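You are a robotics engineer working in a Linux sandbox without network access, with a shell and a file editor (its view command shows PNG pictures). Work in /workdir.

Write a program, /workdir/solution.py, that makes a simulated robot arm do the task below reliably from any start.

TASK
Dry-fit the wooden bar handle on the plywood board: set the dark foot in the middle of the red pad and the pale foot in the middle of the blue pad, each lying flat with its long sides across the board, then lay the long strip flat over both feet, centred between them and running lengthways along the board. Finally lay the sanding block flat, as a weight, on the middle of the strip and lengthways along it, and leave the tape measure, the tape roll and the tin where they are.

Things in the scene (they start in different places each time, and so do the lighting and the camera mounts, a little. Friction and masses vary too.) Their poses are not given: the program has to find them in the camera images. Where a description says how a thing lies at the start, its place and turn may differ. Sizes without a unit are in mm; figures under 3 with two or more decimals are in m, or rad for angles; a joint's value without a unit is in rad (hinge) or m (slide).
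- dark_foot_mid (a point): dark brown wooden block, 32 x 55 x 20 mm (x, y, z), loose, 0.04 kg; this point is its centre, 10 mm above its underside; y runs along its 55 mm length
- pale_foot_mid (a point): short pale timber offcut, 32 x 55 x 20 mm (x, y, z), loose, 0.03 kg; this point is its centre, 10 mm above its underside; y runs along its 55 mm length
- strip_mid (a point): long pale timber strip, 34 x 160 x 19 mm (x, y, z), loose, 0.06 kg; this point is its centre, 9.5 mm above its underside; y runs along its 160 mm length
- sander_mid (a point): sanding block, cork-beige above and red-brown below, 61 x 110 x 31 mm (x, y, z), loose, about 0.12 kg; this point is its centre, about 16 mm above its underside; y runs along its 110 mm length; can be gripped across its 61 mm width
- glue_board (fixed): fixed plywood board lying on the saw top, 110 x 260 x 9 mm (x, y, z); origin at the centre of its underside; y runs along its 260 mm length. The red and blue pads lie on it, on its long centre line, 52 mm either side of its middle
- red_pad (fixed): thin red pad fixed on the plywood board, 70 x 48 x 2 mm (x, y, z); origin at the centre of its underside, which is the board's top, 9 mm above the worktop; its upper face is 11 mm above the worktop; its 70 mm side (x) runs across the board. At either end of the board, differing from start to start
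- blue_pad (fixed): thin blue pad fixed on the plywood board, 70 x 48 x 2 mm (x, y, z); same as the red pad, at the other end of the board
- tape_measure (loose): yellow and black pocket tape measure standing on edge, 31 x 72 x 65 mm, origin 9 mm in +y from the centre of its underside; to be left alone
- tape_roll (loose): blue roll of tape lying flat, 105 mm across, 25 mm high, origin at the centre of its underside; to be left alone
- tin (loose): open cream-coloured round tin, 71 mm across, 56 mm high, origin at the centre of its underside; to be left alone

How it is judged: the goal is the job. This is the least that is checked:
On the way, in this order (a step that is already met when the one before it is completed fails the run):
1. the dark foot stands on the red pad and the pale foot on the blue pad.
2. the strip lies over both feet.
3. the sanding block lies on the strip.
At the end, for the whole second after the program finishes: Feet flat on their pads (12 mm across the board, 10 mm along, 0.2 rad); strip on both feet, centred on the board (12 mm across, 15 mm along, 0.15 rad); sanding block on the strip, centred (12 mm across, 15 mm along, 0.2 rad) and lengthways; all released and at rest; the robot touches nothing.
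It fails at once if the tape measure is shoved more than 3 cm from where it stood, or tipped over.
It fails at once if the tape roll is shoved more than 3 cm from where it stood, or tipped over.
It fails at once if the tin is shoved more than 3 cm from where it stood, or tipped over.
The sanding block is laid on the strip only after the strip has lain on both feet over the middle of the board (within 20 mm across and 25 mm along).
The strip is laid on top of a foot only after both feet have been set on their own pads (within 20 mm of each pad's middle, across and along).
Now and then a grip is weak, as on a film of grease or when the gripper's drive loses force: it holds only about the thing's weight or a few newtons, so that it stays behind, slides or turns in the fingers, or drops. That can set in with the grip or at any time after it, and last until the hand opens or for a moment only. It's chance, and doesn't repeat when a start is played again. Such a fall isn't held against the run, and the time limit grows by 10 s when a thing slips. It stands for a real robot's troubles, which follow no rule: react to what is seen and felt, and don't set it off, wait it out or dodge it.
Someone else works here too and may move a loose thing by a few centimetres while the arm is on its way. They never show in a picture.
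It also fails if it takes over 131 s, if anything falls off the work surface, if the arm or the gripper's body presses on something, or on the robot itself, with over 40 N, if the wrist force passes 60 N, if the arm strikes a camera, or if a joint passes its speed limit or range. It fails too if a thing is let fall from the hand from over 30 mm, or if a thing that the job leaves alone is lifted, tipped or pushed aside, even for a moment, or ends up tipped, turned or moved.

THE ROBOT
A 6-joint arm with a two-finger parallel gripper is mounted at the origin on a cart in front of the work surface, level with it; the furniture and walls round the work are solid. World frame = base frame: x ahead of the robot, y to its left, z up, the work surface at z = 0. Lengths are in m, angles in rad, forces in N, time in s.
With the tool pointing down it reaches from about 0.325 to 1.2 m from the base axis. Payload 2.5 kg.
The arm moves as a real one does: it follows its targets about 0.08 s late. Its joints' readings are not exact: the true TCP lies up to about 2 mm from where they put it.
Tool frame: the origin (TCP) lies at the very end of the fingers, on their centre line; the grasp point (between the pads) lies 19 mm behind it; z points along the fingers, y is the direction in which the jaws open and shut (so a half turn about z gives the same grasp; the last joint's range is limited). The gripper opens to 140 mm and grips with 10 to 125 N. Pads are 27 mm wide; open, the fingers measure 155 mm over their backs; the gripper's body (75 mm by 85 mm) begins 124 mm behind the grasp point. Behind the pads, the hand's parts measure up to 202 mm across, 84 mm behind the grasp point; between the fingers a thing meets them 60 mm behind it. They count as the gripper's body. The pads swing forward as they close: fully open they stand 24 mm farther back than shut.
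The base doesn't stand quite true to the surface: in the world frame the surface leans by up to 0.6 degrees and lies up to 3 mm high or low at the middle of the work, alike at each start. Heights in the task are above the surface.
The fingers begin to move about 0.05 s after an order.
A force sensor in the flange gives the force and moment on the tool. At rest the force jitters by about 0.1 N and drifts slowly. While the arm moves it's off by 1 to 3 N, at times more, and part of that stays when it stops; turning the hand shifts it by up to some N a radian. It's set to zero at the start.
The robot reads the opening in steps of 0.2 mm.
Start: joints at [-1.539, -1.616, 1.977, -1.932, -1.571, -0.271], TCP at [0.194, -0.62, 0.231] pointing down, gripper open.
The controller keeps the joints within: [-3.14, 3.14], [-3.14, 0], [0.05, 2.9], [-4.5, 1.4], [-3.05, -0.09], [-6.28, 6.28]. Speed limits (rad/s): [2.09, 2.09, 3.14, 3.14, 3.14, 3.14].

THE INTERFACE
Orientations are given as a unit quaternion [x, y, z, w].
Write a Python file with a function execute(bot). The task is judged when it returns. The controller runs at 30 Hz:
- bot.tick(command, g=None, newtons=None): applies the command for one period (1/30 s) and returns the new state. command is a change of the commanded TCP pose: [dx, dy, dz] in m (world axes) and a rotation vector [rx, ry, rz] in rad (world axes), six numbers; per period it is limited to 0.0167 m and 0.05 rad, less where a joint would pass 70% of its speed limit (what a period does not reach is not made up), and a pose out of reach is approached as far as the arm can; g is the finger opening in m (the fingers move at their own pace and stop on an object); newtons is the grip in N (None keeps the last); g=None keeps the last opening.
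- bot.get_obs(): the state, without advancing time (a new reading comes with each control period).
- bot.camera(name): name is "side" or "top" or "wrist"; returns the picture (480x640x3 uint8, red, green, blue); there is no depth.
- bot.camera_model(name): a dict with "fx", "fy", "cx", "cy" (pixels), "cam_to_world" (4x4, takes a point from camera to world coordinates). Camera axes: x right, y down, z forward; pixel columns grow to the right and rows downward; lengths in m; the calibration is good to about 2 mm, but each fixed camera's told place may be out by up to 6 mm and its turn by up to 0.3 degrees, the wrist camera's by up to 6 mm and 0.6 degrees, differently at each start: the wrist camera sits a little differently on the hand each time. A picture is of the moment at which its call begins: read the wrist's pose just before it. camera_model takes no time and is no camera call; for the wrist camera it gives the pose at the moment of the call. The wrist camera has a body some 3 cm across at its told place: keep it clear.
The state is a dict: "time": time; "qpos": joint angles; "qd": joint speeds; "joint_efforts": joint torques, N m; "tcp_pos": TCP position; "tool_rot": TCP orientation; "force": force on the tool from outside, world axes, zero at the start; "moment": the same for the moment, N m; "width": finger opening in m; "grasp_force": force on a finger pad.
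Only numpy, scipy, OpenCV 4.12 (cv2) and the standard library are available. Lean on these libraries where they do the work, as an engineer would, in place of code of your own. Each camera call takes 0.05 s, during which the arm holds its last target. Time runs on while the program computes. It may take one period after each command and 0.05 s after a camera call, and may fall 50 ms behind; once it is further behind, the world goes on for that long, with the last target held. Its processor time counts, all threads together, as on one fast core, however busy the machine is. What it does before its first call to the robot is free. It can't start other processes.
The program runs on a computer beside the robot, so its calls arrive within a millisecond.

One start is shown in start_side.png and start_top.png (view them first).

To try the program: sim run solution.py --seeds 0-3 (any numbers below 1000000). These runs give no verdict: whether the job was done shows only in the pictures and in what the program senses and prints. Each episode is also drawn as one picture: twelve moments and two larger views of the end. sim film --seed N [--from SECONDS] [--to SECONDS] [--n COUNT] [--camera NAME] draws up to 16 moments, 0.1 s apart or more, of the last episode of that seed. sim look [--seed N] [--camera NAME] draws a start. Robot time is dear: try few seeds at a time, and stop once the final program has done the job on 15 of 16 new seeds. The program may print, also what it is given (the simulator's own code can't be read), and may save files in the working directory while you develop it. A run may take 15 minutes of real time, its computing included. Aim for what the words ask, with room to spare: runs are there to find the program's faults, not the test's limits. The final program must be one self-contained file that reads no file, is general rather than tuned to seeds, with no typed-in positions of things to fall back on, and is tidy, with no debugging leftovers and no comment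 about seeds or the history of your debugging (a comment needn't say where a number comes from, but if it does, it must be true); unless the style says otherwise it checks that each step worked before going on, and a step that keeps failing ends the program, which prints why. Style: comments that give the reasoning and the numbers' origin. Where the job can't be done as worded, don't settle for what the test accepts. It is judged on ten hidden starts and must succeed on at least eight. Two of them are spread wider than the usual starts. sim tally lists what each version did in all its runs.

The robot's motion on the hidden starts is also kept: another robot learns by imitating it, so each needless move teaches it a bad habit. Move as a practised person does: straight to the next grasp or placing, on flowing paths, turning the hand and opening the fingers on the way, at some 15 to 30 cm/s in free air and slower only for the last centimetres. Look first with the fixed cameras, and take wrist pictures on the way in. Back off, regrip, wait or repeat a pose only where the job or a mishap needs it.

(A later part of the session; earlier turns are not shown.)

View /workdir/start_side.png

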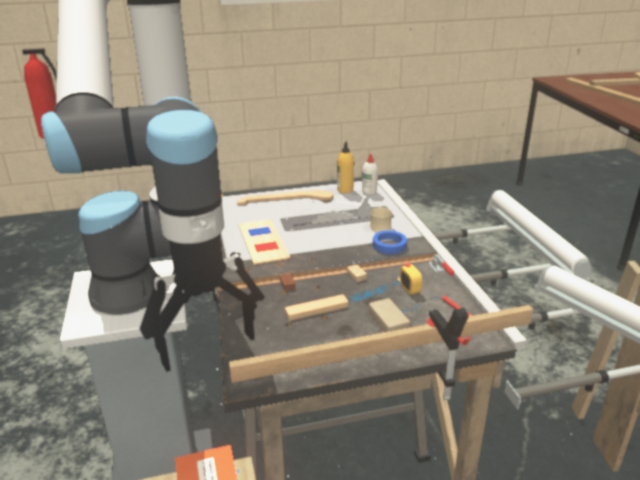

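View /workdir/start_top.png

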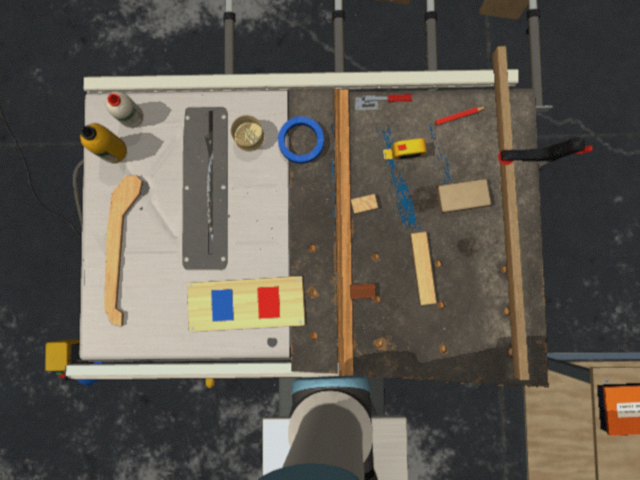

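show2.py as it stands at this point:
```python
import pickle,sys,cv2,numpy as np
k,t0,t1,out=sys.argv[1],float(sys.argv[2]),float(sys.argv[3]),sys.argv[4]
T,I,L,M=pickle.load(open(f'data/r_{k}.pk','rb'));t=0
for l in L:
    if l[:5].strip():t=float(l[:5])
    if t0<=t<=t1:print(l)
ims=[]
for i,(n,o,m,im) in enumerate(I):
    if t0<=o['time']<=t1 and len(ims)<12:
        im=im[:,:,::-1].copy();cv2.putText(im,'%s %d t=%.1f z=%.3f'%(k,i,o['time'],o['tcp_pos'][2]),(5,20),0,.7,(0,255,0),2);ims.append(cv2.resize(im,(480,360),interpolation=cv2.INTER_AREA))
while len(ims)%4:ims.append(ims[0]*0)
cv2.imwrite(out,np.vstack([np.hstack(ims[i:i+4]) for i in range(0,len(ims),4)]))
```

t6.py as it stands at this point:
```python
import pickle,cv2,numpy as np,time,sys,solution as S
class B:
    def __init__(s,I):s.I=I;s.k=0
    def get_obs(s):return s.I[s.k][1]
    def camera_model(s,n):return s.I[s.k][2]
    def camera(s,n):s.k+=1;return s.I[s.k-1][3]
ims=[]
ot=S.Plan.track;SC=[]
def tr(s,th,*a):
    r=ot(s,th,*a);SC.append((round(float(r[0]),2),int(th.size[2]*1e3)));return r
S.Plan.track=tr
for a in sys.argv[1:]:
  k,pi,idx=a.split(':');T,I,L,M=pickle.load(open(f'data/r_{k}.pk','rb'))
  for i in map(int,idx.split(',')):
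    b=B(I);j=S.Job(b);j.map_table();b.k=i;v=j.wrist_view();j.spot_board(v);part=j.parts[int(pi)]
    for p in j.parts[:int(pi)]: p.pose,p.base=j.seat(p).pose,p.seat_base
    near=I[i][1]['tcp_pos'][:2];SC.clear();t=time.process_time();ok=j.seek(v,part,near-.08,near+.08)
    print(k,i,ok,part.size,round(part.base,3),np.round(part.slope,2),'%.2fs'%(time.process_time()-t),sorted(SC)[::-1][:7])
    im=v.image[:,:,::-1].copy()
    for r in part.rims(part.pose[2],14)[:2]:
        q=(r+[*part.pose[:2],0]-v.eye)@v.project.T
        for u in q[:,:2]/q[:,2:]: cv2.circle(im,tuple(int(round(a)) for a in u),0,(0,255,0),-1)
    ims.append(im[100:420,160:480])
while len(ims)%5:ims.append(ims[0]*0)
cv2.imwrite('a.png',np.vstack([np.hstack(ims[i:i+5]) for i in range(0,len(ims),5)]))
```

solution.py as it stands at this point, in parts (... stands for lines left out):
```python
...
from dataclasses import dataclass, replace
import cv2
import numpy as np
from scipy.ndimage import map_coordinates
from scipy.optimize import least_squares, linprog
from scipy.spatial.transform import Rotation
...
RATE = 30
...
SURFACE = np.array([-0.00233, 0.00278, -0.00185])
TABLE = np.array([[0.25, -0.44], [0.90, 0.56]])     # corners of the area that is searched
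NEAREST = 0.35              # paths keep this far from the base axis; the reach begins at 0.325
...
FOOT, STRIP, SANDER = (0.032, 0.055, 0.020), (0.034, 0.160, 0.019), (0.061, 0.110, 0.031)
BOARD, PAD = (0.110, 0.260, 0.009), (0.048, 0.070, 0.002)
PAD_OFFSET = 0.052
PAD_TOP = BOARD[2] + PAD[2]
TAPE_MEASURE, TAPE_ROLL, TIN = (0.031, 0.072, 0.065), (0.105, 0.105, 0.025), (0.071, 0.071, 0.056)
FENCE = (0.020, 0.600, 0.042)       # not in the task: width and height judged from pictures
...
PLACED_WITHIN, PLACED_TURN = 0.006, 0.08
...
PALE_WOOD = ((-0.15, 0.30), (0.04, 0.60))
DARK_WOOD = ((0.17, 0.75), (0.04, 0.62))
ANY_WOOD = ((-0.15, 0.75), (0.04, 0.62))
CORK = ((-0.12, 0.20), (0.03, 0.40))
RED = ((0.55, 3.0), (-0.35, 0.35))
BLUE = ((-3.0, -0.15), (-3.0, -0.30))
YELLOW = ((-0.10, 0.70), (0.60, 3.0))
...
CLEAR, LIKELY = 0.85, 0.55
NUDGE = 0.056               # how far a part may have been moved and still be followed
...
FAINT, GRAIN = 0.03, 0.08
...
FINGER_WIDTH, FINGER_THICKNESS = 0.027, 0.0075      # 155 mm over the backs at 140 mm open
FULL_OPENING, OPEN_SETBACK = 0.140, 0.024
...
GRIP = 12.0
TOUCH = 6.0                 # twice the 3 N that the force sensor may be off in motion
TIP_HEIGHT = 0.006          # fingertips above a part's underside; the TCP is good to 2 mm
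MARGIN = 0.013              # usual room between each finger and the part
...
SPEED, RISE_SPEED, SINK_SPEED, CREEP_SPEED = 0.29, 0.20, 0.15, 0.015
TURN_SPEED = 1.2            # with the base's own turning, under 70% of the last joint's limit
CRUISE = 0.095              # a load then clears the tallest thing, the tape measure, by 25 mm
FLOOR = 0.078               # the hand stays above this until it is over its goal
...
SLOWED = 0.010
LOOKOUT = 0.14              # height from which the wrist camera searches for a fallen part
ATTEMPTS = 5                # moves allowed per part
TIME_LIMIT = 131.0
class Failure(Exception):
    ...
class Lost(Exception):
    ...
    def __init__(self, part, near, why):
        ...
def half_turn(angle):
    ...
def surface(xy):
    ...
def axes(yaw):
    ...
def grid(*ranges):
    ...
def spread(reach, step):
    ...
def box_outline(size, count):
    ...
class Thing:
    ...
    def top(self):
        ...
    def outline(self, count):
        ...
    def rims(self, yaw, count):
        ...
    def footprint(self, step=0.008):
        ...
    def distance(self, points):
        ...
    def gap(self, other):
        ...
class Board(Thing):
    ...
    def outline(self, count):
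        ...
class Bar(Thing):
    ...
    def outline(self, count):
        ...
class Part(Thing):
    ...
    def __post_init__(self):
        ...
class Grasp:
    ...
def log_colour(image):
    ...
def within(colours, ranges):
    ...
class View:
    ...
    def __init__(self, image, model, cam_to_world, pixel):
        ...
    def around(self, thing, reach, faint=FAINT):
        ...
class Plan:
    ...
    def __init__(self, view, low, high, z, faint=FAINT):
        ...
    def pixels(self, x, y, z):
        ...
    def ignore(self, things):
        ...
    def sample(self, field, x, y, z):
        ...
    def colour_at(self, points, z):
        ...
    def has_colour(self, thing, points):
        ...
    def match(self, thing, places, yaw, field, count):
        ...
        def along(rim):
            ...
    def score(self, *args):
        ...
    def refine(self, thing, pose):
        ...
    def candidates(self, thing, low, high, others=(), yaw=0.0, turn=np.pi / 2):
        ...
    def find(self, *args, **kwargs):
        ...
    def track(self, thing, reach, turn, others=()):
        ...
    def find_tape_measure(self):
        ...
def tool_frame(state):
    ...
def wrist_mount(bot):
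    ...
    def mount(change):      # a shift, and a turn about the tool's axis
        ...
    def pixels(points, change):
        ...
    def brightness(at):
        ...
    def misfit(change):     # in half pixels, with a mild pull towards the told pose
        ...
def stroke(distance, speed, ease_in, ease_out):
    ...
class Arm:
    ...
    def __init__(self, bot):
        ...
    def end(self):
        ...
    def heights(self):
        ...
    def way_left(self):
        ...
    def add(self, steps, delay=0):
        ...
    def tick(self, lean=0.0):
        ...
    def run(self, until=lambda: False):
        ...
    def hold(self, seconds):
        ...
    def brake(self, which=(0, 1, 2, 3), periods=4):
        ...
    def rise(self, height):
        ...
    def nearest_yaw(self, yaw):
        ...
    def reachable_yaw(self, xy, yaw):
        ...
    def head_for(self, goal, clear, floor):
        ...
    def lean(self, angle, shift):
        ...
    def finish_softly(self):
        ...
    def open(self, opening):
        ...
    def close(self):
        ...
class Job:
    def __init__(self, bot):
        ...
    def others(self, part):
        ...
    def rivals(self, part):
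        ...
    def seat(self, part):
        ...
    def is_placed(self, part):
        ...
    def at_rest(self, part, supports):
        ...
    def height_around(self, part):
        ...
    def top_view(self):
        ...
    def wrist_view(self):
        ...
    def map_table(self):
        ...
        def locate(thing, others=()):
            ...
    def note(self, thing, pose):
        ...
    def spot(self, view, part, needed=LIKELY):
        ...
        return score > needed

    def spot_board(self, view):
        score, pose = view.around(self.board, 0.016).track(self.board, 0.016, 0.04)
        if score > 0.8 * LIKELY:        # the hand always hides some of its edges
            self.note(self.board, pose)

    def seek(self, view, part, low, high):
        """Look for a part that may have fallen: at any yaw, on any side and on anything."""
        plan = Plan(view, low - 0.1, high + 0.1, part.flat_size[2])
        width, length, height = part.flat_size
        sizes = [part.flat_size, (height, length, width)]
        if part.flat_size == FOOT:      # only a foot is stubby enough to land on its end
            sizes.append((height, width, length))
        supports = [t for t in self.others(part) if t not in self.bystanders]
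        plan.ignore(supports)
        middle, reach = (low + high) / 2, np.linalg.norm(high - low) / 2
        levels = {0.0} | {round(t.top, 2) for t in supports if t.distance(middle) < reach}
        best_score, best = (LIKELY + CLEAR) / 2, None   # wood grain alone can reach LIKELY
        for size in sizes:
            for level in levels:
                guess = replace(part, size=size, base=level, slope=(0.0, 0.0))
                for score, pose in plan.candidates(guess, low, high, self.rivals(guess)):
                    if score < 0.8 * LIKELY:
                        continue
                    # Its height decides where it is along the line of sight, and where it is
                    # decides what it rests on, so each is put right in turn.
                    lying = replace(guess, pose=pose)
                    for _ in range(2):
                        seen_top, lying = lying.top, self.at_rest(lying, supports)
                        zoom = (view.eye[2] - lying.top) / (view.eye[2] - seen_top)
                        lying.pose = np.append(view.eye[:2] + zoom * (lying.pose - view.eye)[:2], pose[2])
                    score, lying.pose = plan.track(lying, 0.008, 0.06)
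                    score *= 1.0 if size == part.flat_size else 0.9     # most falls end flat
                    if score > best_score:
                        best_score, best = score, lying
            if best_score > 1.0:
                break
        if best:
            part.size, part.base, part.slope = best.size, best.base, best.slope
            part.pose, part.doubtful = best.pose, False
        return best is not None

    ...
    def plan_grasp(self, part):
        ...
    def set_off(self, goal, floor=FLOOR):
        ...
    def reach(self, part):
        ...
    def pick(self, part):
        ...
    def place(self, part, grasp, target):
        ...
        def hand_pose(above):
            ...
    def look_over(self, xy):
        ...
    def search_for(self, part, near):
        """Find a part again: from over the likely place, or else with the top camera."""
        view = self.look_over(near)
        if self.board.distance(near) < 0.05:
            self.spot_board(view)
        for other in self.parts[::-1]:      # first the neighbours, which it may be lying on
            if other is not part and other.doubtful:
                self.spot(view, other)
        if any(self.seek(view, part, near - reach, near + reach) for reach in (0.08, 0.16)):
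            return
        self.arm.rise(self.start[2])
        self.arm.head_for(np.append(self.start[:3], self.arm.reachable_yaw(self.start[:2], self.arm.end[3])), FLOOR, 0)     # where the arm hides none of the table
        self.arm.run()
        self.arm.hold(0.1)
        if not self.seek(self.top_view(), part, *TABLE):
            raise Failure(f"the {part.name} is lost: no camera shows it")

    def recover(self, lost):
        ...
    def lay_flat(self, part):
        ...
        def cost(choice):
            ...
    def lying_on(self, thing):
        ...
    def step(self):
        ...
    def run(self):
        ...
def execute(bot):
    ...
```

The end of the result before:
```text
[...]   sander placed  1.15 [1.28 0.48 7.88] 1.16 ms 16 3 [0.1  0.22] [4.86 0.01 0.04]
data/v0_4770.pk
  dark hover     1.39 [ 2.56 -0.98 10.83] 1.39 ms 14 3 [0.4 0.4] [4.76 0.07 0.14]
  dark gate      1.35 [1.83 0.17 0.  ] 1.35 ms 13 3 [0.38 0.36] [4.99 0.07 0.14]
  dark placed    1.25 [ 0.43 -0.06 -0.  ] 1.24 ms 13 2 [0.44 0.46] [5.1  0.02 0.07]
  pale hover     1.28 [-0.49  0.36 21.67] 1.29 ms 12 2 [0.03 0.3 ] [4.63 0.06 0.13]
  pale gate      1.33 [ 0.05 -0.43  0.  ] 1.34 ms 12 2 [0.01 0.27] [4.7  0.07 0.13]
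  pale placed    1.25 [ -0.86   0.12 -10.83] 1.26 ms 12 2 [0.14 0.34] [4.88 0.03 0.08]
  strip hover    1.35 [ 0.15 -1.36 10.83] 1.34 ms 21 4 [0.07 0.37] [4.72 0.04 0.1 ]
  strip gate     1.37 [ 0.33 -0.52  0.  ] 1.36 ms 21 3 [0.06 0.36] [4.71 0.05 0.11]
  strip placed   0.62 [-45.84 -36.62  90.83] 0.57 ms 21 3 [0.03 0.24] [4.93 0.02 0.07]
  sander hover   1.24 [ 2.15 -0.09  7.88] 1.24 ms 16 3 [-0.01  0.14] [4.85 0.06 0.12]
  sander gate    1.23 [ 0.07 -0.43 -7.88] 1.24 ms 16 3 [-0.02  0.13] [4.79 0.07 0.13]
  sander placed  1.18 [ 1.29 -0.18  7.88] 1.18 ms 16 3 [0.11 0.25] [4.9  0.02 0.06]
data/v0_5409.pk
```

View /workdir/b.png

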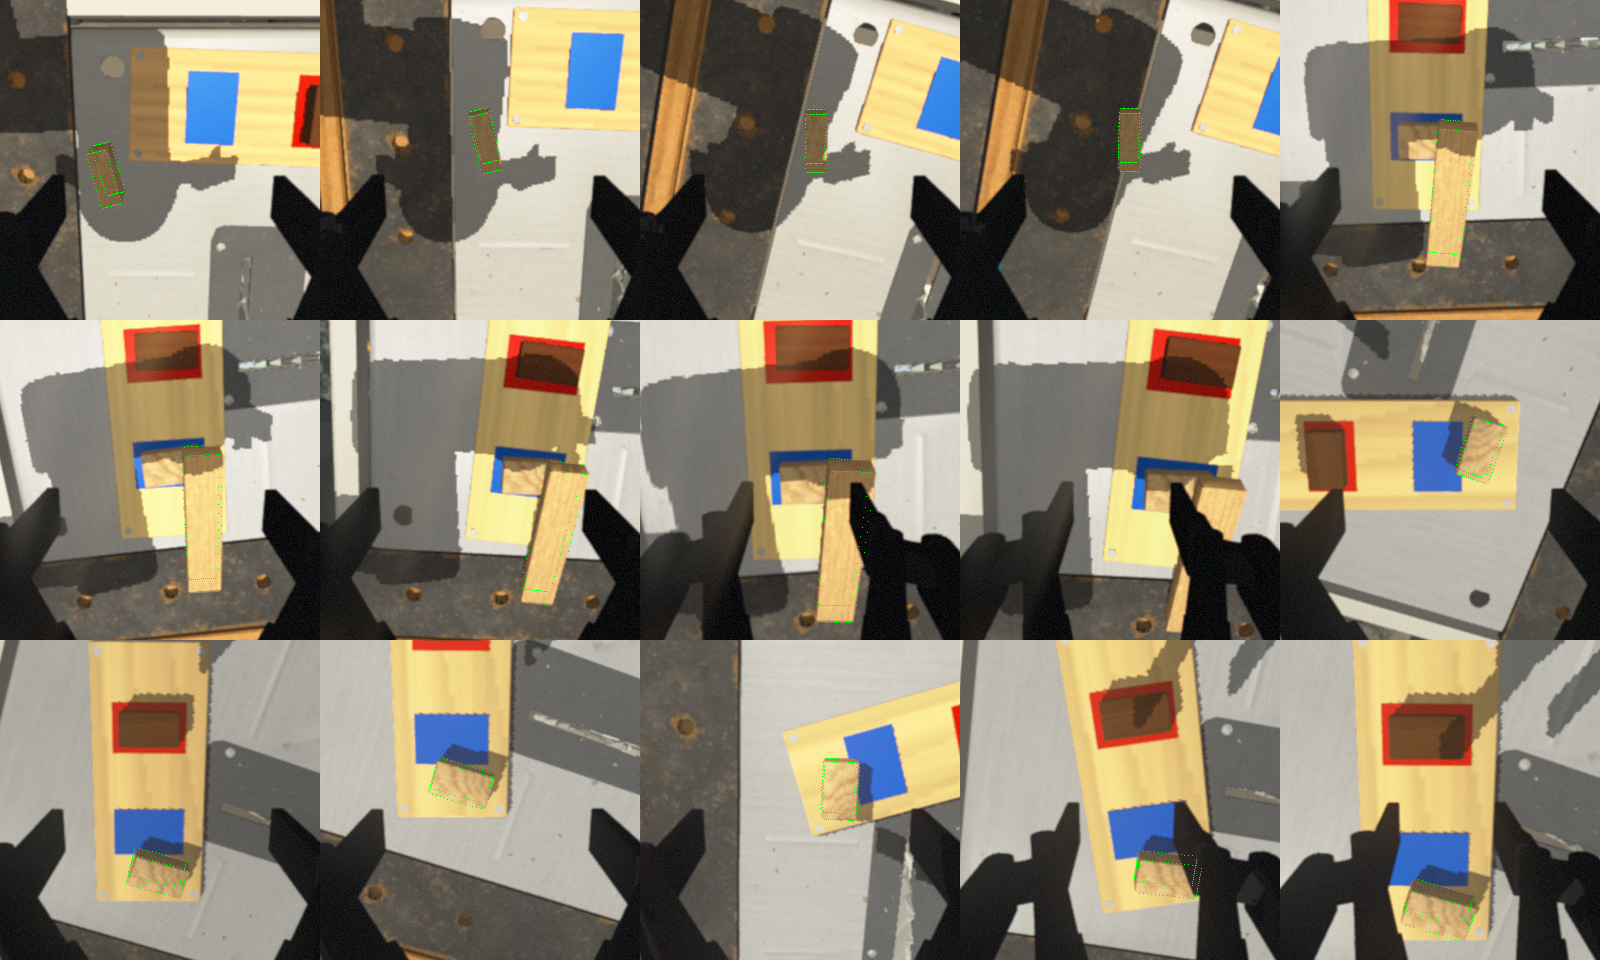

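```bash
cd /workdir; sed -i 's/score \*= 1.0 if size == part.flat_size else 0.9 /score *= 1.0 if size == part.flat_size else 0.85/' solution.py; (cat solution.py rec_body.py inj.py; echo "_SALT=0;_MODES=['stay','mid','board','board','low']") > dev.py; sim run dev.py --seeds 18-20;  (cat solution.py rec_body.py inj.py; echo "_SALT=7;_MODES=['mid','board','board','no']") > dev.py; sim run dev.py --seeds 22-24
```

```text
seed 18: ran (96.62 s, 5.7 s of it while the program computed)
  peaks (forces smoothed over 0.04 s; joint_speed as a share of its limit): {'wrist_N': 23.51, 'joint_speed': 0.49}; upsets: ['dark_foot was moved 35 mm at 2.7 s']
  printed:
    inject dark foot board t=5.5 [ 0.389  0.237  0.095 -2.858]
    dark foot: slipped out of the fingers
    inject pale foot board t=15.8 [ 0.419  0.129  0.095 -2.896]
    pale foot: slipped out of the fingers
    inject strip mid t=32.7 [ 0.39   0.15   0.095 -1.71 ]
    strip: slipped out of the fingers
    inject sanding block board t=42.2 [ 0.388  0.244  0.107 -1.588]
    sanding block: slipped out of the fingers
    strip: parking it to get at the dark foot
    sanding block: not seen on the way in
    sanding block: not seen on the way in
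    sanding block: not seen on the way in
    sanding block: not seen on the way in
    Stopped the sanding block is not in place after 5 attempts
    final da[-0.2 -0.4 62.5] pa[ 0.8  1.3 -0. ] st[-0.  -0.4  5.4] sa[-215.2 -513.8   82.9]
    key 4785 weak? [25.5]
seed 19: ran (41.16 s, 1.43 s of it while the program computed)
  peaks (forces smoothed over 0.04 s; joint_speed as a share of its limit): {'wrist_N': 17.09, 'joint_speed': 0.5}
  printed:
    inject dark foot stay t=4.0 [ 0.43  -0.066  0.006 -2.12 ]
    dark foot: slipped out of the fingers
    inject pale foot board t=13.9 [ 0.491  0.124  0.095 -3.603]
    pale foot: slipped out of the fingers
    inject strip board t=23.8 [ 0.464  0.118  0.095 -4.742]
    strip: slipped out of the fingers
    inject sanding block mid t=34.2 [ 0.431  0.099  0.107 -4.432]
    sanding block: slipped out of the fingers
    Done
    final da[ 0.6 -5.4 -8.3] pa[ 1.2  1.7 64.2] st[-0.  -1.2 53.3] sa[-4.3  0.2  7.9]
    key 5234 weak? []
seed 20: ran (57.05 s, 1.65 s of it while the program computed)
  peaks (forces smoothed over 0.04 s; joint_speed as a share of its limit): {'wrist_N': 20.14, 'joint_speed': 0.53}; upsets: ['dark_foot was moved 26 mm at 1.3 s']
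  printed:
    dark foot: slipped out of the fingers
    inject dark foot board t=7.1 [ 0.417  0.283  0.084 -2.724]
    dark foot: slipped out of the fingers
    inject pale foot board t=27.1 [ 0.483  0.188  0.088 -2.824]
    pale foot: slipped out of the fingers
    inject strip stay t=35.2 [ 0.551 -0.145  0.006 -1.326]
    strip: slipped out of the fingers
    inject sanding block board t=46.8 [ 0.483  0.159  0.107 -1.247]
    sanding block: slipped out of the fingers
    sanding block: slipped out of the fingers
    Done
    final da[ -1.2  -0.7 -43.3] pa[ -4.7  -0.3 -57.5] st[  3.2  -4.  -30. ] sa[-1.2 -1.  -1.5]
    key 5512 weak? [ 3.2 50.6]
seed 18 drawn, picture: /workdir/pics/film_49_18.png
seed 19 drawn, picture: /workdir/pics/film_49_19.png
seed 20 drawn, picture: /workdir/pics/film_49_20.png
3 run
seed 22: ran (59.32 s, 4.62 s of it while the program computed)
  peaks (forces smoothed over 0.04 s; joint_speed as a share of its limit): {'wrist_N': 53.61, 'joint_speed': 0.48}
  printed:
    inject dark foot board t=5.3 [0.422 0.234 0.084 0.35 ]
    dark foot: slipped out of the fingers
    inject strip mid t=19.7 [ 0.503  0.09   0.095 -0.751]
    strip: slipped out of the fingers
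    inject sanding block board t=29.2 [ 0.444  0.157  0.107 -1.176]
    sanding block: slipped out of the fingers
    strip: parking it to get at the dark foot
    sanding block: not seen on the way in
    sanding block: a finger met something on the way down
    sanding block: a finger met something on the way down
    sanding block: a finger met something on the way down
    Stopped the sanding block is not in place after 5 attempts
    final da[-0.8  0.9  4.7] pa[ -0.   -1.3 -15.8] st[-0.8 -0.6 -8.3] sa[-700.6   84.  1177.9]
    key 5815 weak? [56.2 57.1 57.8]
seed 23: ran (41.07 s, 1.5 s of it while the program computed)
  peaks (forces smoothed over 0.04 s; joint_speed as a share of its limit): {'wrist_N': 17.58, 'joint_speed': 0.53}; upsets: ['dark_foot was moved 27 mm at 1.8 s']
  printed:
    inject dark foot mid t=5.0 [ 0.519  0.024  0.095 -2.856]
    dark foot: slipped out of the fingers
    inject pale foot board t=14.5 [ 0.478  0.241  0.079 -0.014]
    pale foot: slipped out of the fingers
    inject strip mid t=23.9 [ 0.445  0.047  0.095 -0.991]
    strip: slipped out of the fingers
    inject sanding block mid t=33.6 [ 0.561  0.071  0.107 -1.511]
    sanding block: slipped out of the fingers
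    Done
    final da[ 0.4  0.6 10.8] pa[  0.6   1.4 -11.7] st[-0.4 -3.9 -2.1] sa[ 0.5 -1.7  9.4]
    key 3973 weak? []
seed 24: ran (44.01 s, 0.89 s of it while the program computed)
  peaks (forces smoothed over 0.04 s; joint_speed as a share of its limit): {'wrist_N': 16.94, 'joint_speed': 0.53}; upsets: ['dark_foot was moved 35 mm at 1.9 s']
  printed:
    inject dark foot mid t=4.7 [ 4.680e-01 -2.000e-03  9.500e-02 -2.828e+00]
    dark foot: slipped out of the fingers
    inject pale foot mid t=13.6 [ 0.524  0.122  0.095 -2.366]
    pale foot: slipped out of the fingers
    inject strip board t=25.8 [ 0.476  0.095  0.095 -4.163]
    strip: slipped out of the fingers
    inject sanding block mid t=36.3 [ 0.498  0.043  0.107 -4.004]
    sanding block: slipped out of the fingers
    Done
    final da[ 1.8  4.6 22.5] pa[-0.3  0.4  3.3] st[ 2.8  0.6 37.1] sa[ 0.4 -0.1  7.9]
    key 5221 weak? []
seed 22 drawn, picture: /workdir/pics/film_52_22.png
seed 23 drawn, picture: /workdir/pics/film_52_23.png
seed 24 drawn, picture: /workdir/pics/film_52_24.png
3 run
```

```bash
cd /workdir; python3 show2.py 4785 42 70 a.png | head -70; echo; python3 show2.py 5815 29 52 b.png | head -70
```

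View /workdir/a.png

View /workdir/b.png

```text
 43.4 board         r16 s0.89 [ 0.4 -0.9  6.7]
 43.4 strip         r 3 s0.55 [ 5.2  2.6 40.8]
 43.4 strip         r56 s0.55 [ -16.     5.3 -165.8]
 43.4 strip         r20 s0.64 [ -14.1   16.8 -172.9]
 43.4 pale foot     r 3 s0.75 [ -0.4   0.9 -21.7]
 43.4 pale foot     r56 s0.74 [  0.    0.9 -21.7]
 43.4 dark foot     r 3 s0.00 None
 43.4 dark foot     r56 s0.00 None
 43.4 sanding block r 8 s0.38 [ 0.9  0.5 75.8]
 43.6 sanding block r 8 s0.00 None
 43.6 sanding block r 8 s0.49 [ 0.  -0.1  0. ]
 43.6 sanding block r 8 s0.31 [-0.4  4.5  3. ]
 43.6 sanding block r 8 s0.51 [ 0.   0.  -7.9]
 43.7 sanding block r 8 s0.68 [-0.1  0.   0. ]
 43.7 sanding block r 8 s0.52 [-10.2  -0.1   7.9]
 43.8 sanding block r 8 s0.68 [-0.1 -0.9  4.8]
 43.9 sanding block r 8 s0.63 [-4.5 -6.2 12.7]
 43.9 sanding block r 8 s0.68 [-7.6 -6.6  4.8]
 43.9 sanding block r 8 s0.57 [  -1.7    3.5 -123. ]
 43.9 sanding block r 8 s0.68 [-2.7 -2.7 20.6]
 43.9 sanding block r 8 s0.59 [-4.5 -4.5 15.8]
 44.0 sanding block r 8 s0.79 [0. 0. 0.]
 44.0 sanding block r 8 s0.66 [0. 0. 0.]
 44.0 sanding block r 8 s0.58 [0.  0.  4.8]
 44.1 sanding block r 8 s0.79 [ 1.3 -0.4 28.5]
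 44.1 sanding block r 8 s0.67 [ 0.9 -2.7  7.9]
 44.2 sanding block r 8 s0.79 [  1.7  -7.1 123. ]
 44.2 sanding block r 8 s0.79 [-7.6 -0.4 91.5]
 44.2 sanding block r 8 s0.67 [  2.6  -4.9 -67.9]
 48.0 sanding block r 8 s0.68 [ 0.   0.  -0.6]
 48.2 sanding block r 8 s0.71 [-3.3  0.7 47.9]
 48.3 sanding block r 8 s0.71 [-2.   0.7 12.1]
 48.4 sanding block r 8 s0.87 [0. 0. 0.]
 48.4 sanding block r 8 s0.87 [-0.7  0.   0. ]
 48.4 sanding block r 8 s0.87 [ -0.7  -1.3 -24.2]
 48.5 sanding block r 8 s0.87 [-3.3  0.7 24.8]
 48.6 sanding block r 8 s0.87 [ -2.7   0.  -12.1]
 48.6 sanding block r 8 s0.64 [ 0.7 -2.  48.5]
 52.0 strip         r 3 s0.77 [-1.3  5.2  2.9]
 52.0 strip         r56 s0.72 [-0.9  4.9 10.8]
 52.2 strip         r 3 s0.75 [0.4 0.  5.4]
 52.2 strip         r56 s0.65 [ 0.  -0.4  0. ]
 56.2 strip         r 3 s1.26 [0.4 0.  0. ]
 58.9 board         r16 s1.30 [ 0.4 -0.4 -6.7]
 58.9 dark foot     r 8 s0.76 [-0.9 -1.4 -5.8]
 58.9 dark foot     r 8 s0.76 [ -0.4   1.3 103.3]
 58.9 dark foot     r 8 s0.65 [  0.    0.  -10.8]
 58.9 dark foot     r 8 s0.76 [ -0.4   1.4 -38.3]
 58.9 dark foot     r 8 s0.76 [ 0.1  0.  10.8]
 58.9 dark foot     r 8 s0.64 [  5.3   0.4 -16.7]
 58.9 dark foot     r 8 s0.76 [ -2.6   5.  114.2]
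 59.0 dark foot     r 8 s0.63 [  0.    7.1 146.7]
 59.0 dark foot     r 8 s0.76 [ -2.7  -1.3 -81.7]
 59.0 dark foot     r 8 s0.69 [-1.000e-01  4.400e+00  1.467e+02]
 59.0 dark foot     r 8 s0.65 [-1.8  3.1 10.8]
 59.0 dark foot     r 8 s0.61 [ -6.6   2.7 -92.5]
 59.0 dark foot     r 8 s0.84 [ 2.2 -0.9 70.8]
 59.1 dark foot     r 8 s0.83 [  2.2   0.  -60. ]
 59.1 dark foot     r 8 s0.70 [  -3.2    0.  -146.7]
 59.1 dark foot     r 8 s0.83 [0.4 0.  0. ]
 59.1 dark foot     r 8 s0.70 [ 0.   0.4 -5.8]
 59.1 dark foot     r 8 s0.83 [ 0.   5.3 70.8]
 59.1 dark foot     r 8 s0.83 [-1.8  0.  92.5]
 59.1 dark foot     r 8 s0.67 [-2.7  3.5 21.7]
 59.1 dark foot     r 8 s0.83 [ -1.8   0.  -49.2]
 59.2 dark foot     r 8 s0.71 [ 1.3  2.7 -5.8]
 59.2 dark foot     r 8 s0.76 [ 1.3  0.4 54.2]
 59.2 dark foot     r 8 s0.55 [  0.4   1.7 -70.8]
 59.2 dark foot     r 8 s0.58 [ 1.7  0.4 38.3]
 59.2 dark foot     r 8 s0.78 [ 8.9 -0.9 10.8]

 30.4 board         r16 s0.93 [ 0.4 -0.4  3.3]
 30.4 strip         r 3 s0.49 [ 6.5  2.6 13.3]
 30.4 strip         r56 s1.04 [ 13.8   7.  176.7]
 30.4 pale foot     r 3 s0.00 None
 30.4 pale foot     r56 s0.52 [-59.5  27.6 -65. ]
 30.4 dark foot     r 3 s0.00 None
 30.4 dark foot     r56 s0.36 [-16.   -5.3  90.8]
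 30.5 sanding block r 8 s0.29 [-0.  -0.4 12.7]
 30.6 sanding block r 8 s0.26 [ -9.3  -0.5 -83.6]
 30.6 sanding block r 8 s0.19 [ -5.    3.5 123. ]
 30.7 sanding block r 8 s0.37 [  -8.4    5.3 -123. ]
 30.8 sanding block r 8 s0.62 [  0.    2.7 -36.4]
 30.8 sanding block r 8 s0.50 [ 0.   0.  -4.8]
 30.8 sanding block r 8 s0.63 [ -1.8   5.4 -12.7]
 30.8 sanding block r 8 s0.52 [  3.1   3.  -39.4]
 30.8 sanding block r 8 s0.44 [  0.   -1.3 -47.3]
 30.9 sanding block r 8 s0.52 [-5.3 -3.5 12.7]
 30.9 sanding block r 8 s0.61 [-9.7  6.6 67.9]
 31.0 sanding block r 8 s0.52 [ -3.5  -5.8 -15.8]
 31.0 sanding block r 8 s0.62 [-6.2  7.1  7.9]
 31.0 sanding block r 8 s0.62 [-4.   4.  -4.8]
 31.1 sanding block r 8 s0.91 [0. 0. 0.]
 31.1 sanding block r 8 s0.58 [0. 0. 0.]
 31.1 sanding block r 8 s0.57 [ 0.  0. -3.]
 31.2 sanding block r 8 s0.90 [ 0.4 -1.8  7.9]
 31.2 sanding block r 8 s0.58 [-0.9  2.6 15.8]
 31.2 sanding block r 8 s0.90 [10.6 -1.3  3. ]
 31.3 sanding block r 8 s0.91 [ -3.5 -10.6 -20.6]
 31.3 sanding block r 8 s0.64 [-11.    4.5  -7.9]
 31.3 sanding block r 8 s0.43 [  3.1  -9.3 -91.5]
 31.4 sanding block r 8 s0.00 None
 31.4 sanding block r 8 s0.91 [-1.8 -4.9  0. ]
 31.4 sanding block r 8 s0.55 [ -4.4  -7.6 -39.4]
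 31.8 strip         r 3 s0.95 [ 0.   0.  -5.4]
 31.8 strip         r56 s0.93 [ 0.   0.  -5.4]
 32.1 strip         r 3 s0.97 [0.  0.  5.4]
 32.1 strip         r56 s0.93 [0.  0.  5.4]
 35.5 strip         r 3 s1.39 [-0.4  0.   0. ]
 37.6 board         r16 s1.17 [ 0.4 -0.4  3.3]
 37.6 pale foot     r 3 s0.80 [-3.4 -1.3 84.2]
 37.6 pale foot     r56 s1.00 [17.4 10.3 10.8]
 37.6 dark foot     r 8 s0.99 [ 0.  -0.4 10.8]
 37.7 dark foot     r 8 s0.73 [0. 0. 0.]
 37.7 dark foot     r 8 s0.88 [-8.  -3.1 10.8]
 37.7 dark foot     r 8 s0.99 [-3.5 -1.3  0. ]
 37.7 dark foot     r 8 s0.99 [0. 0. 0.]
 37.7 dark foot     r 8 s0.89 [0.4 0.  0. ]
 37.7 dark foot     r 8 s0.73 [ -6.6  -1.3 -10.8]
 37.7 dark foot     r 8 s0.66 [ 0.   0.  10.8]
 37.8 dark foot     r 8 s0.80 [-7.1 -2.2 -5.8]
 37.8 dark foot     r 8 s0.73 [ -6.6  -0.4 -27.5]
 37.8 dark foot     r 8 s0.99 [-0.4  0.   0. ]
 37.9 dark foot     r 8 s1.05 [0. 0. 0.]
 37.9 dark foot     r 8 s0.84 [0. 0. 0.]
 37.9 dark foot     r 8 s0.72 [-0.9  0.4 49.2]
 37.9 dark foot     r 8 s1.05 [ -2.2   8.9 103.3]
 37.9 dark foot     r 8 s0.52 [  8.   -7.6 -21.7]
 37.9 dark foot     r 8 s0.84 [-0.4  0.4 10.8]
 38.0 dark foot     r 8 s0.84 [-8.4 -2.2 81.7]
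 38.0 dark foot     r 8 s0.72 [  0.    0.  -10.8]
 38.0 dark foot     r 8 s1.05 [ -2.2   0.  -21.7]
 38.0 dark foot     r 8 s0.84 [ 0.9  1.8 92.5]
 38.0 dark foot     r 8 s0.69 [ -0.9   8.4 146.7]
 38.0 dark foot     r 8 s0.70 [  1.8   0.9 -43.3]
 38.1 dark foot     r 8 s0.81 [0. 0. 0.]
 38.1 dark foot     r 8 s0.74 [ 0.   0.  32.5]
 38.1 dark foot     r 8 s0.63 [-2.2  1.3 21.7]
 38.1 dark foot     r 8 s0.75 [0. 0. 0.]
 38.1 dark foot     r 8 s0.81 [  0.4   0.9 -21.7]
 38.1 dark foot     r 8 s0.74 [0.  1.3 0. ]
```

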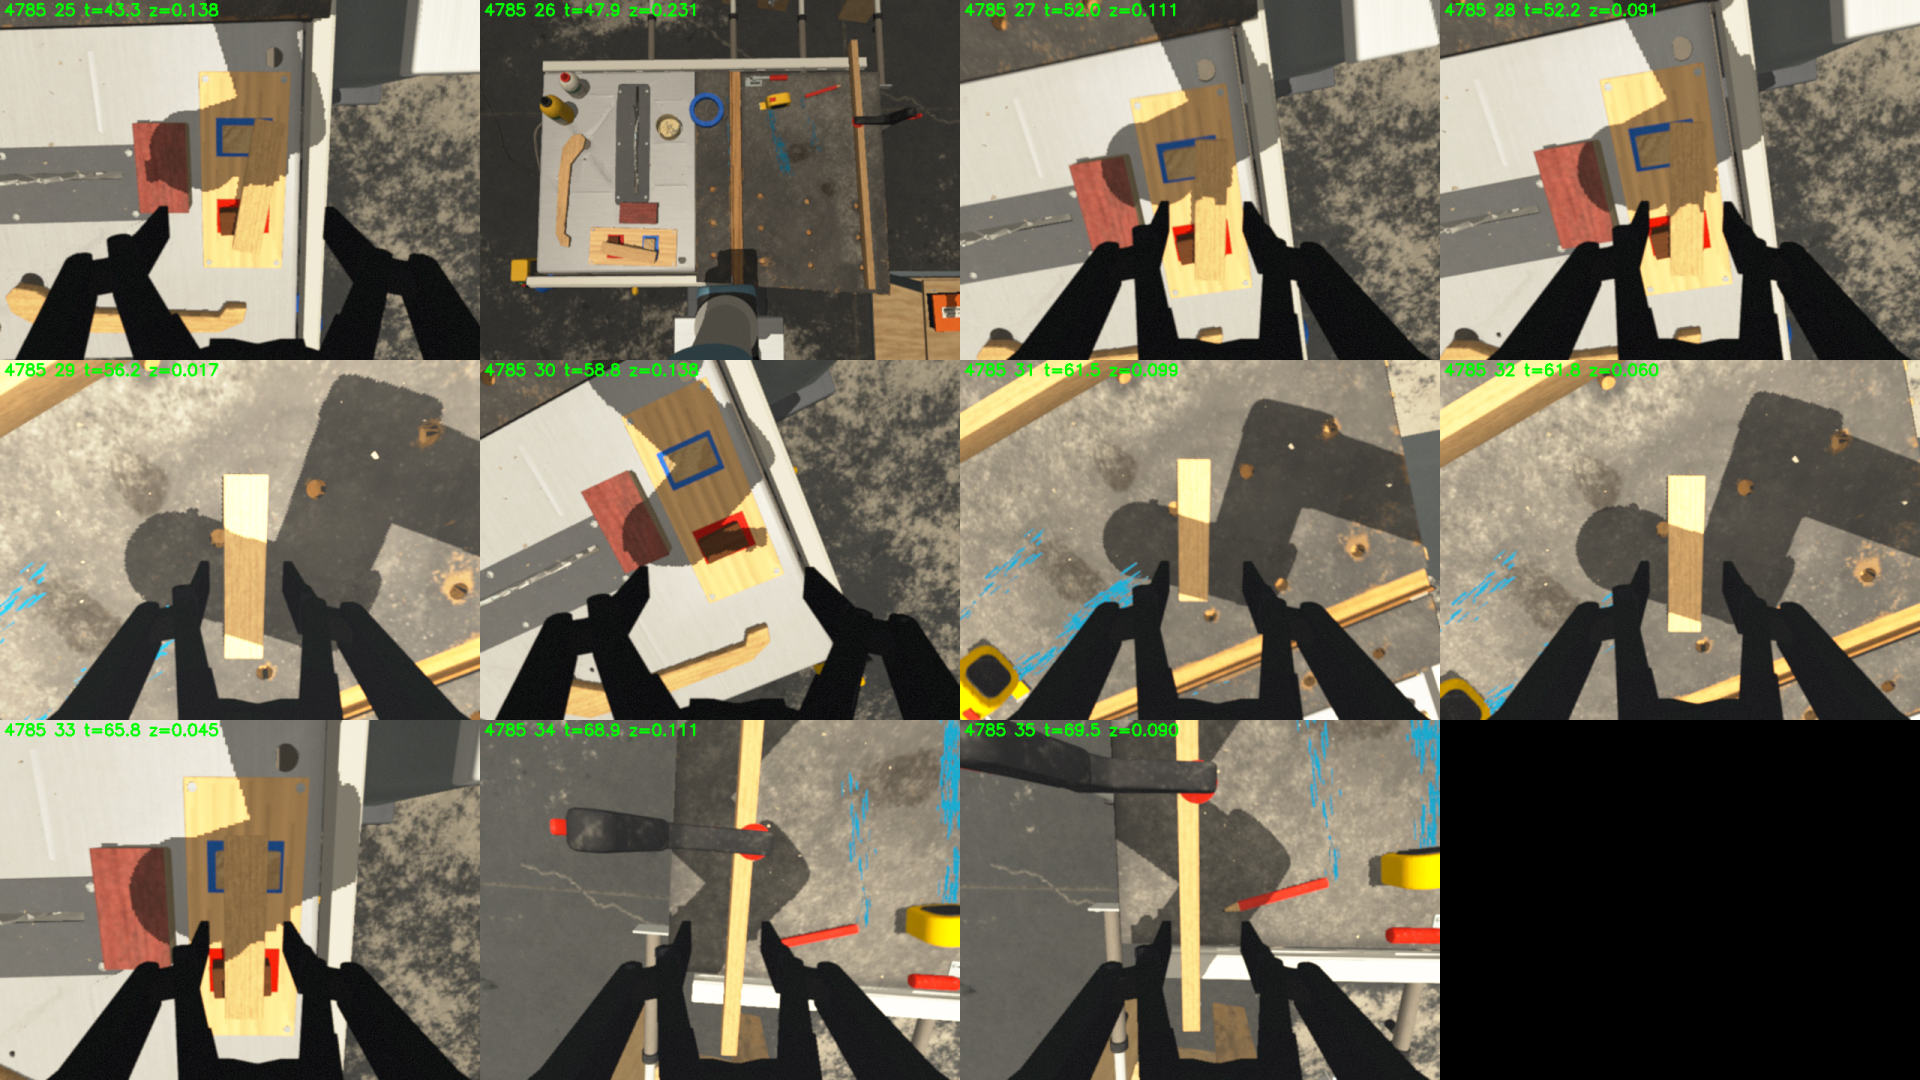

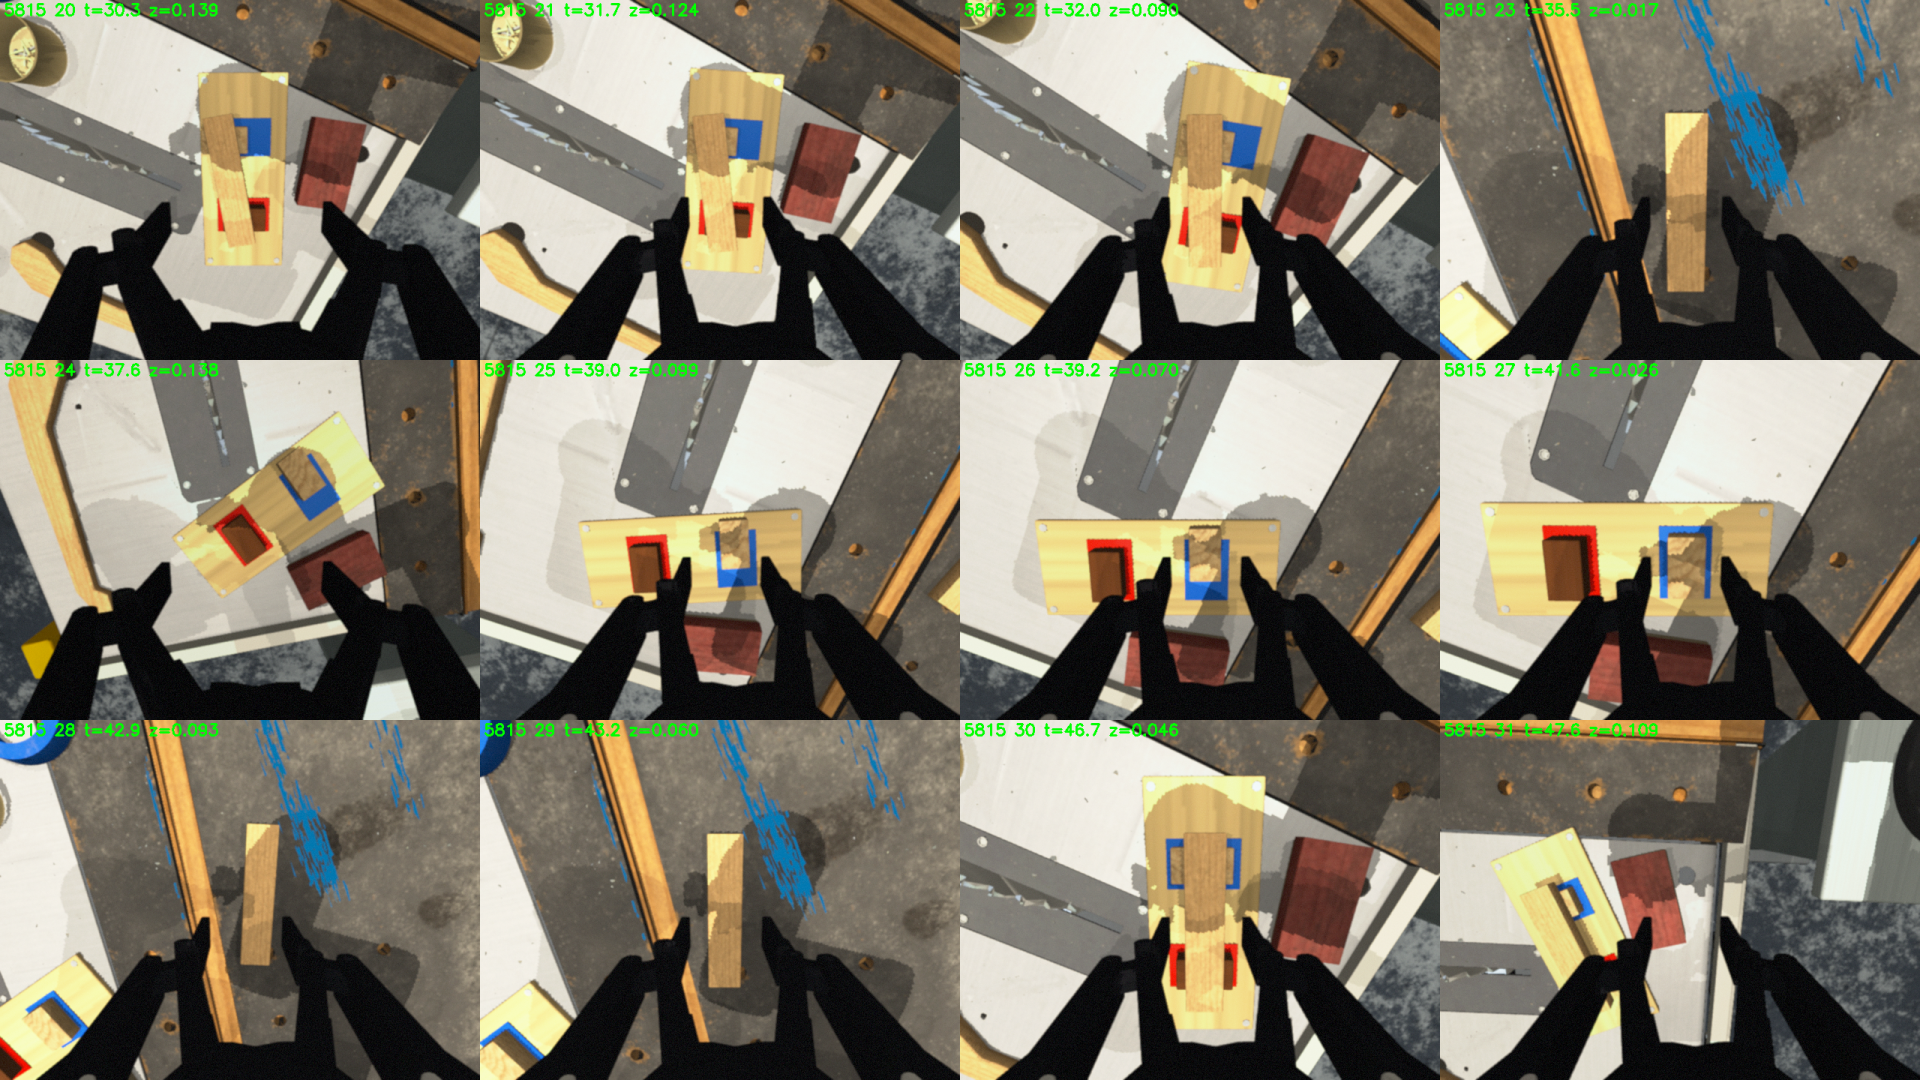

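```bash
cd /workdir; python3 - <<'E'
exec(open('ed.py').read())
rep("RED = ((","SANDPAPER = ((0.25, 1.10), (-0.20, 0.35))\nRED = ((")
rep("def seek(self, view, part, low, high):","def seek(self, view, part, low, high, needed):")
between("        sizes = [part.flat_size","        supports = [t for t",'''        colour = CORK if part.flat_size == SANDER else part.colour
        ways = [(part.flat_size, colour), ((height, length, width), colour)]
        if part.flat_size == FOOT:      # only a foot is stubby enough to land on its end
            ways.append(((height, width, length), colour))
        if part.flat_size == SANDER:    # upside down it lies just as flat and weighs the same
            ways.insert(1, (SANDER, SANDPAPER))
''')
between("        best_score, best = (LIKELY + CLEAR)","                for score, pose in",'''        best_score, best = needed, None
        for size, colour in ways:
            for level in levels:
                guess = replace(part, size=size, colour=colour, base=level, slope=(0.0, 0.0))
''')
rep("else 0.85","else 0.75")
rep("part.size, part.base, part.slope = best.size, best.base, best.slope","part.size, part.colour, part.base, part.slope = best.size, best.colour, best.base, best.slope")
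rep("        if any(self.seek(view, part, near - reach, near + reach) for reach in (0.08, 0.16)):","        # Wood grain alone can reach LIKELY, and somewhere on the whole table, clutter CLEAR.\n        if any(self.seek(view, part, near - reach, near + reach, 0.7) for reach in (0.11, 0.2)):")
rep("self.top_view(), part, *TABLE)","self.top_view(), part, *TABLE, 0.95)")
save()
E
sed -i 's/near-.08,near+.08)/near-.11,near+.11,.7)/' t6.py
OMP_NUM_THREADS=1 python3 t6.py 4785:3:25,27 5815:3:20,21,31 | cut -c1-150
python3 - <<'E'
import pickle,glob,numpy as np
M=[];P=[]
for f in glob.glob('data/r_*'):
    if '5512' in f or '5234' in f or '5815' in f: continue
    T=pickle.load(open(f,'rb'))[0];F=T[:,6];b=F[0];d=[]
    for x in F:d.append(x-b);b+=.2*(x-b)
    d=np.array(d);free=(T[:,3]>.068)|((T[:,8]==0)&(T[:,11]<-1e-4))
    free&=~(np.convolve(np.abs(np.gradient(T[:,7]))>1e-3,np.ones(5),'same')>0)
    M.append(d[free&(T[:,11]<=0)].max());P.append(F.max())
print(np.round(sorted(M),1));print(np.round(sorted(P),0))
E
```

View /workdir/a.png

```bash
cd /workdir; sim film --seed 18 --from 17 --to 27 --n 16
```

```text
4785 25 True (0.061, 0.11, 0.031) -0.0 [0. 0.] 0.39s [(1.23, 31), (1.23, 31), (1.23, 31), (1.23, 31), (1.23, 31), (1.23, 31), (1.23, 31)]
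4785 27 True (0.061, 0.11, 0.031) -0.0 [0. 0.] 0.48s [(0.99, 31), (0.99, 31), (0.99, 31), (0.99, 31), (0.99, 31), (0.99, 31), (0.98, 31)]
5815 20 True (0.061, 0.11, 0.031) -0.0 [0. 0.] 0.37s [(1.12, 31), (1.12, 31), (1.12, 31), (1.12, 31), (1.12, 31), (1.12, 31), (1.12, 31)]
5815 21 True (0.061, 0.11, 0.031) -0.0 [0. 0.] 0.72s [(1.3, 31), (1.3, 31), (1.3, 31), (1.3, 31), (1.3, 31), (1.3, 31), (1.3, 31)]
5815 31 True (0.061, 0.11, 0.031) -0.0 [0. 0.] 0.71s [(1.29, 31), (1.29, 31), (1.29, 31), (1.29, 31), (1.27, 31), (0.75, 31), (0.75, 31)]
[2.  2.2 2.2 2.3 2.4 2.5 2.5 2.5 2.6 2.6 2.6 2.6 2.6 2.6 2.8 2.8]
[21. 22. 22. 22. 22. 24. 24. 25. 25. 27. 27. 28. 29. 29. 30. 42.]
```

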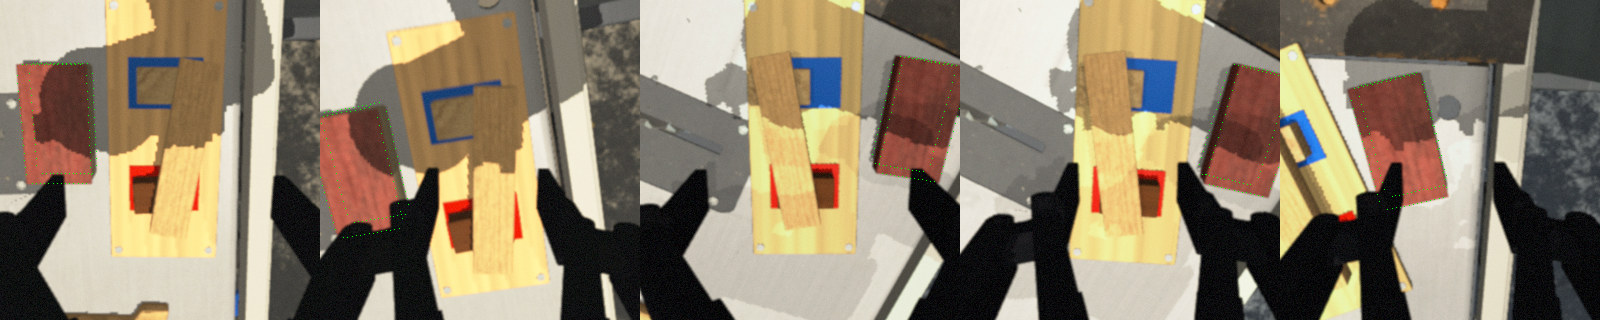

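```text
picture: /workdir/pics/part_0_18.png
```

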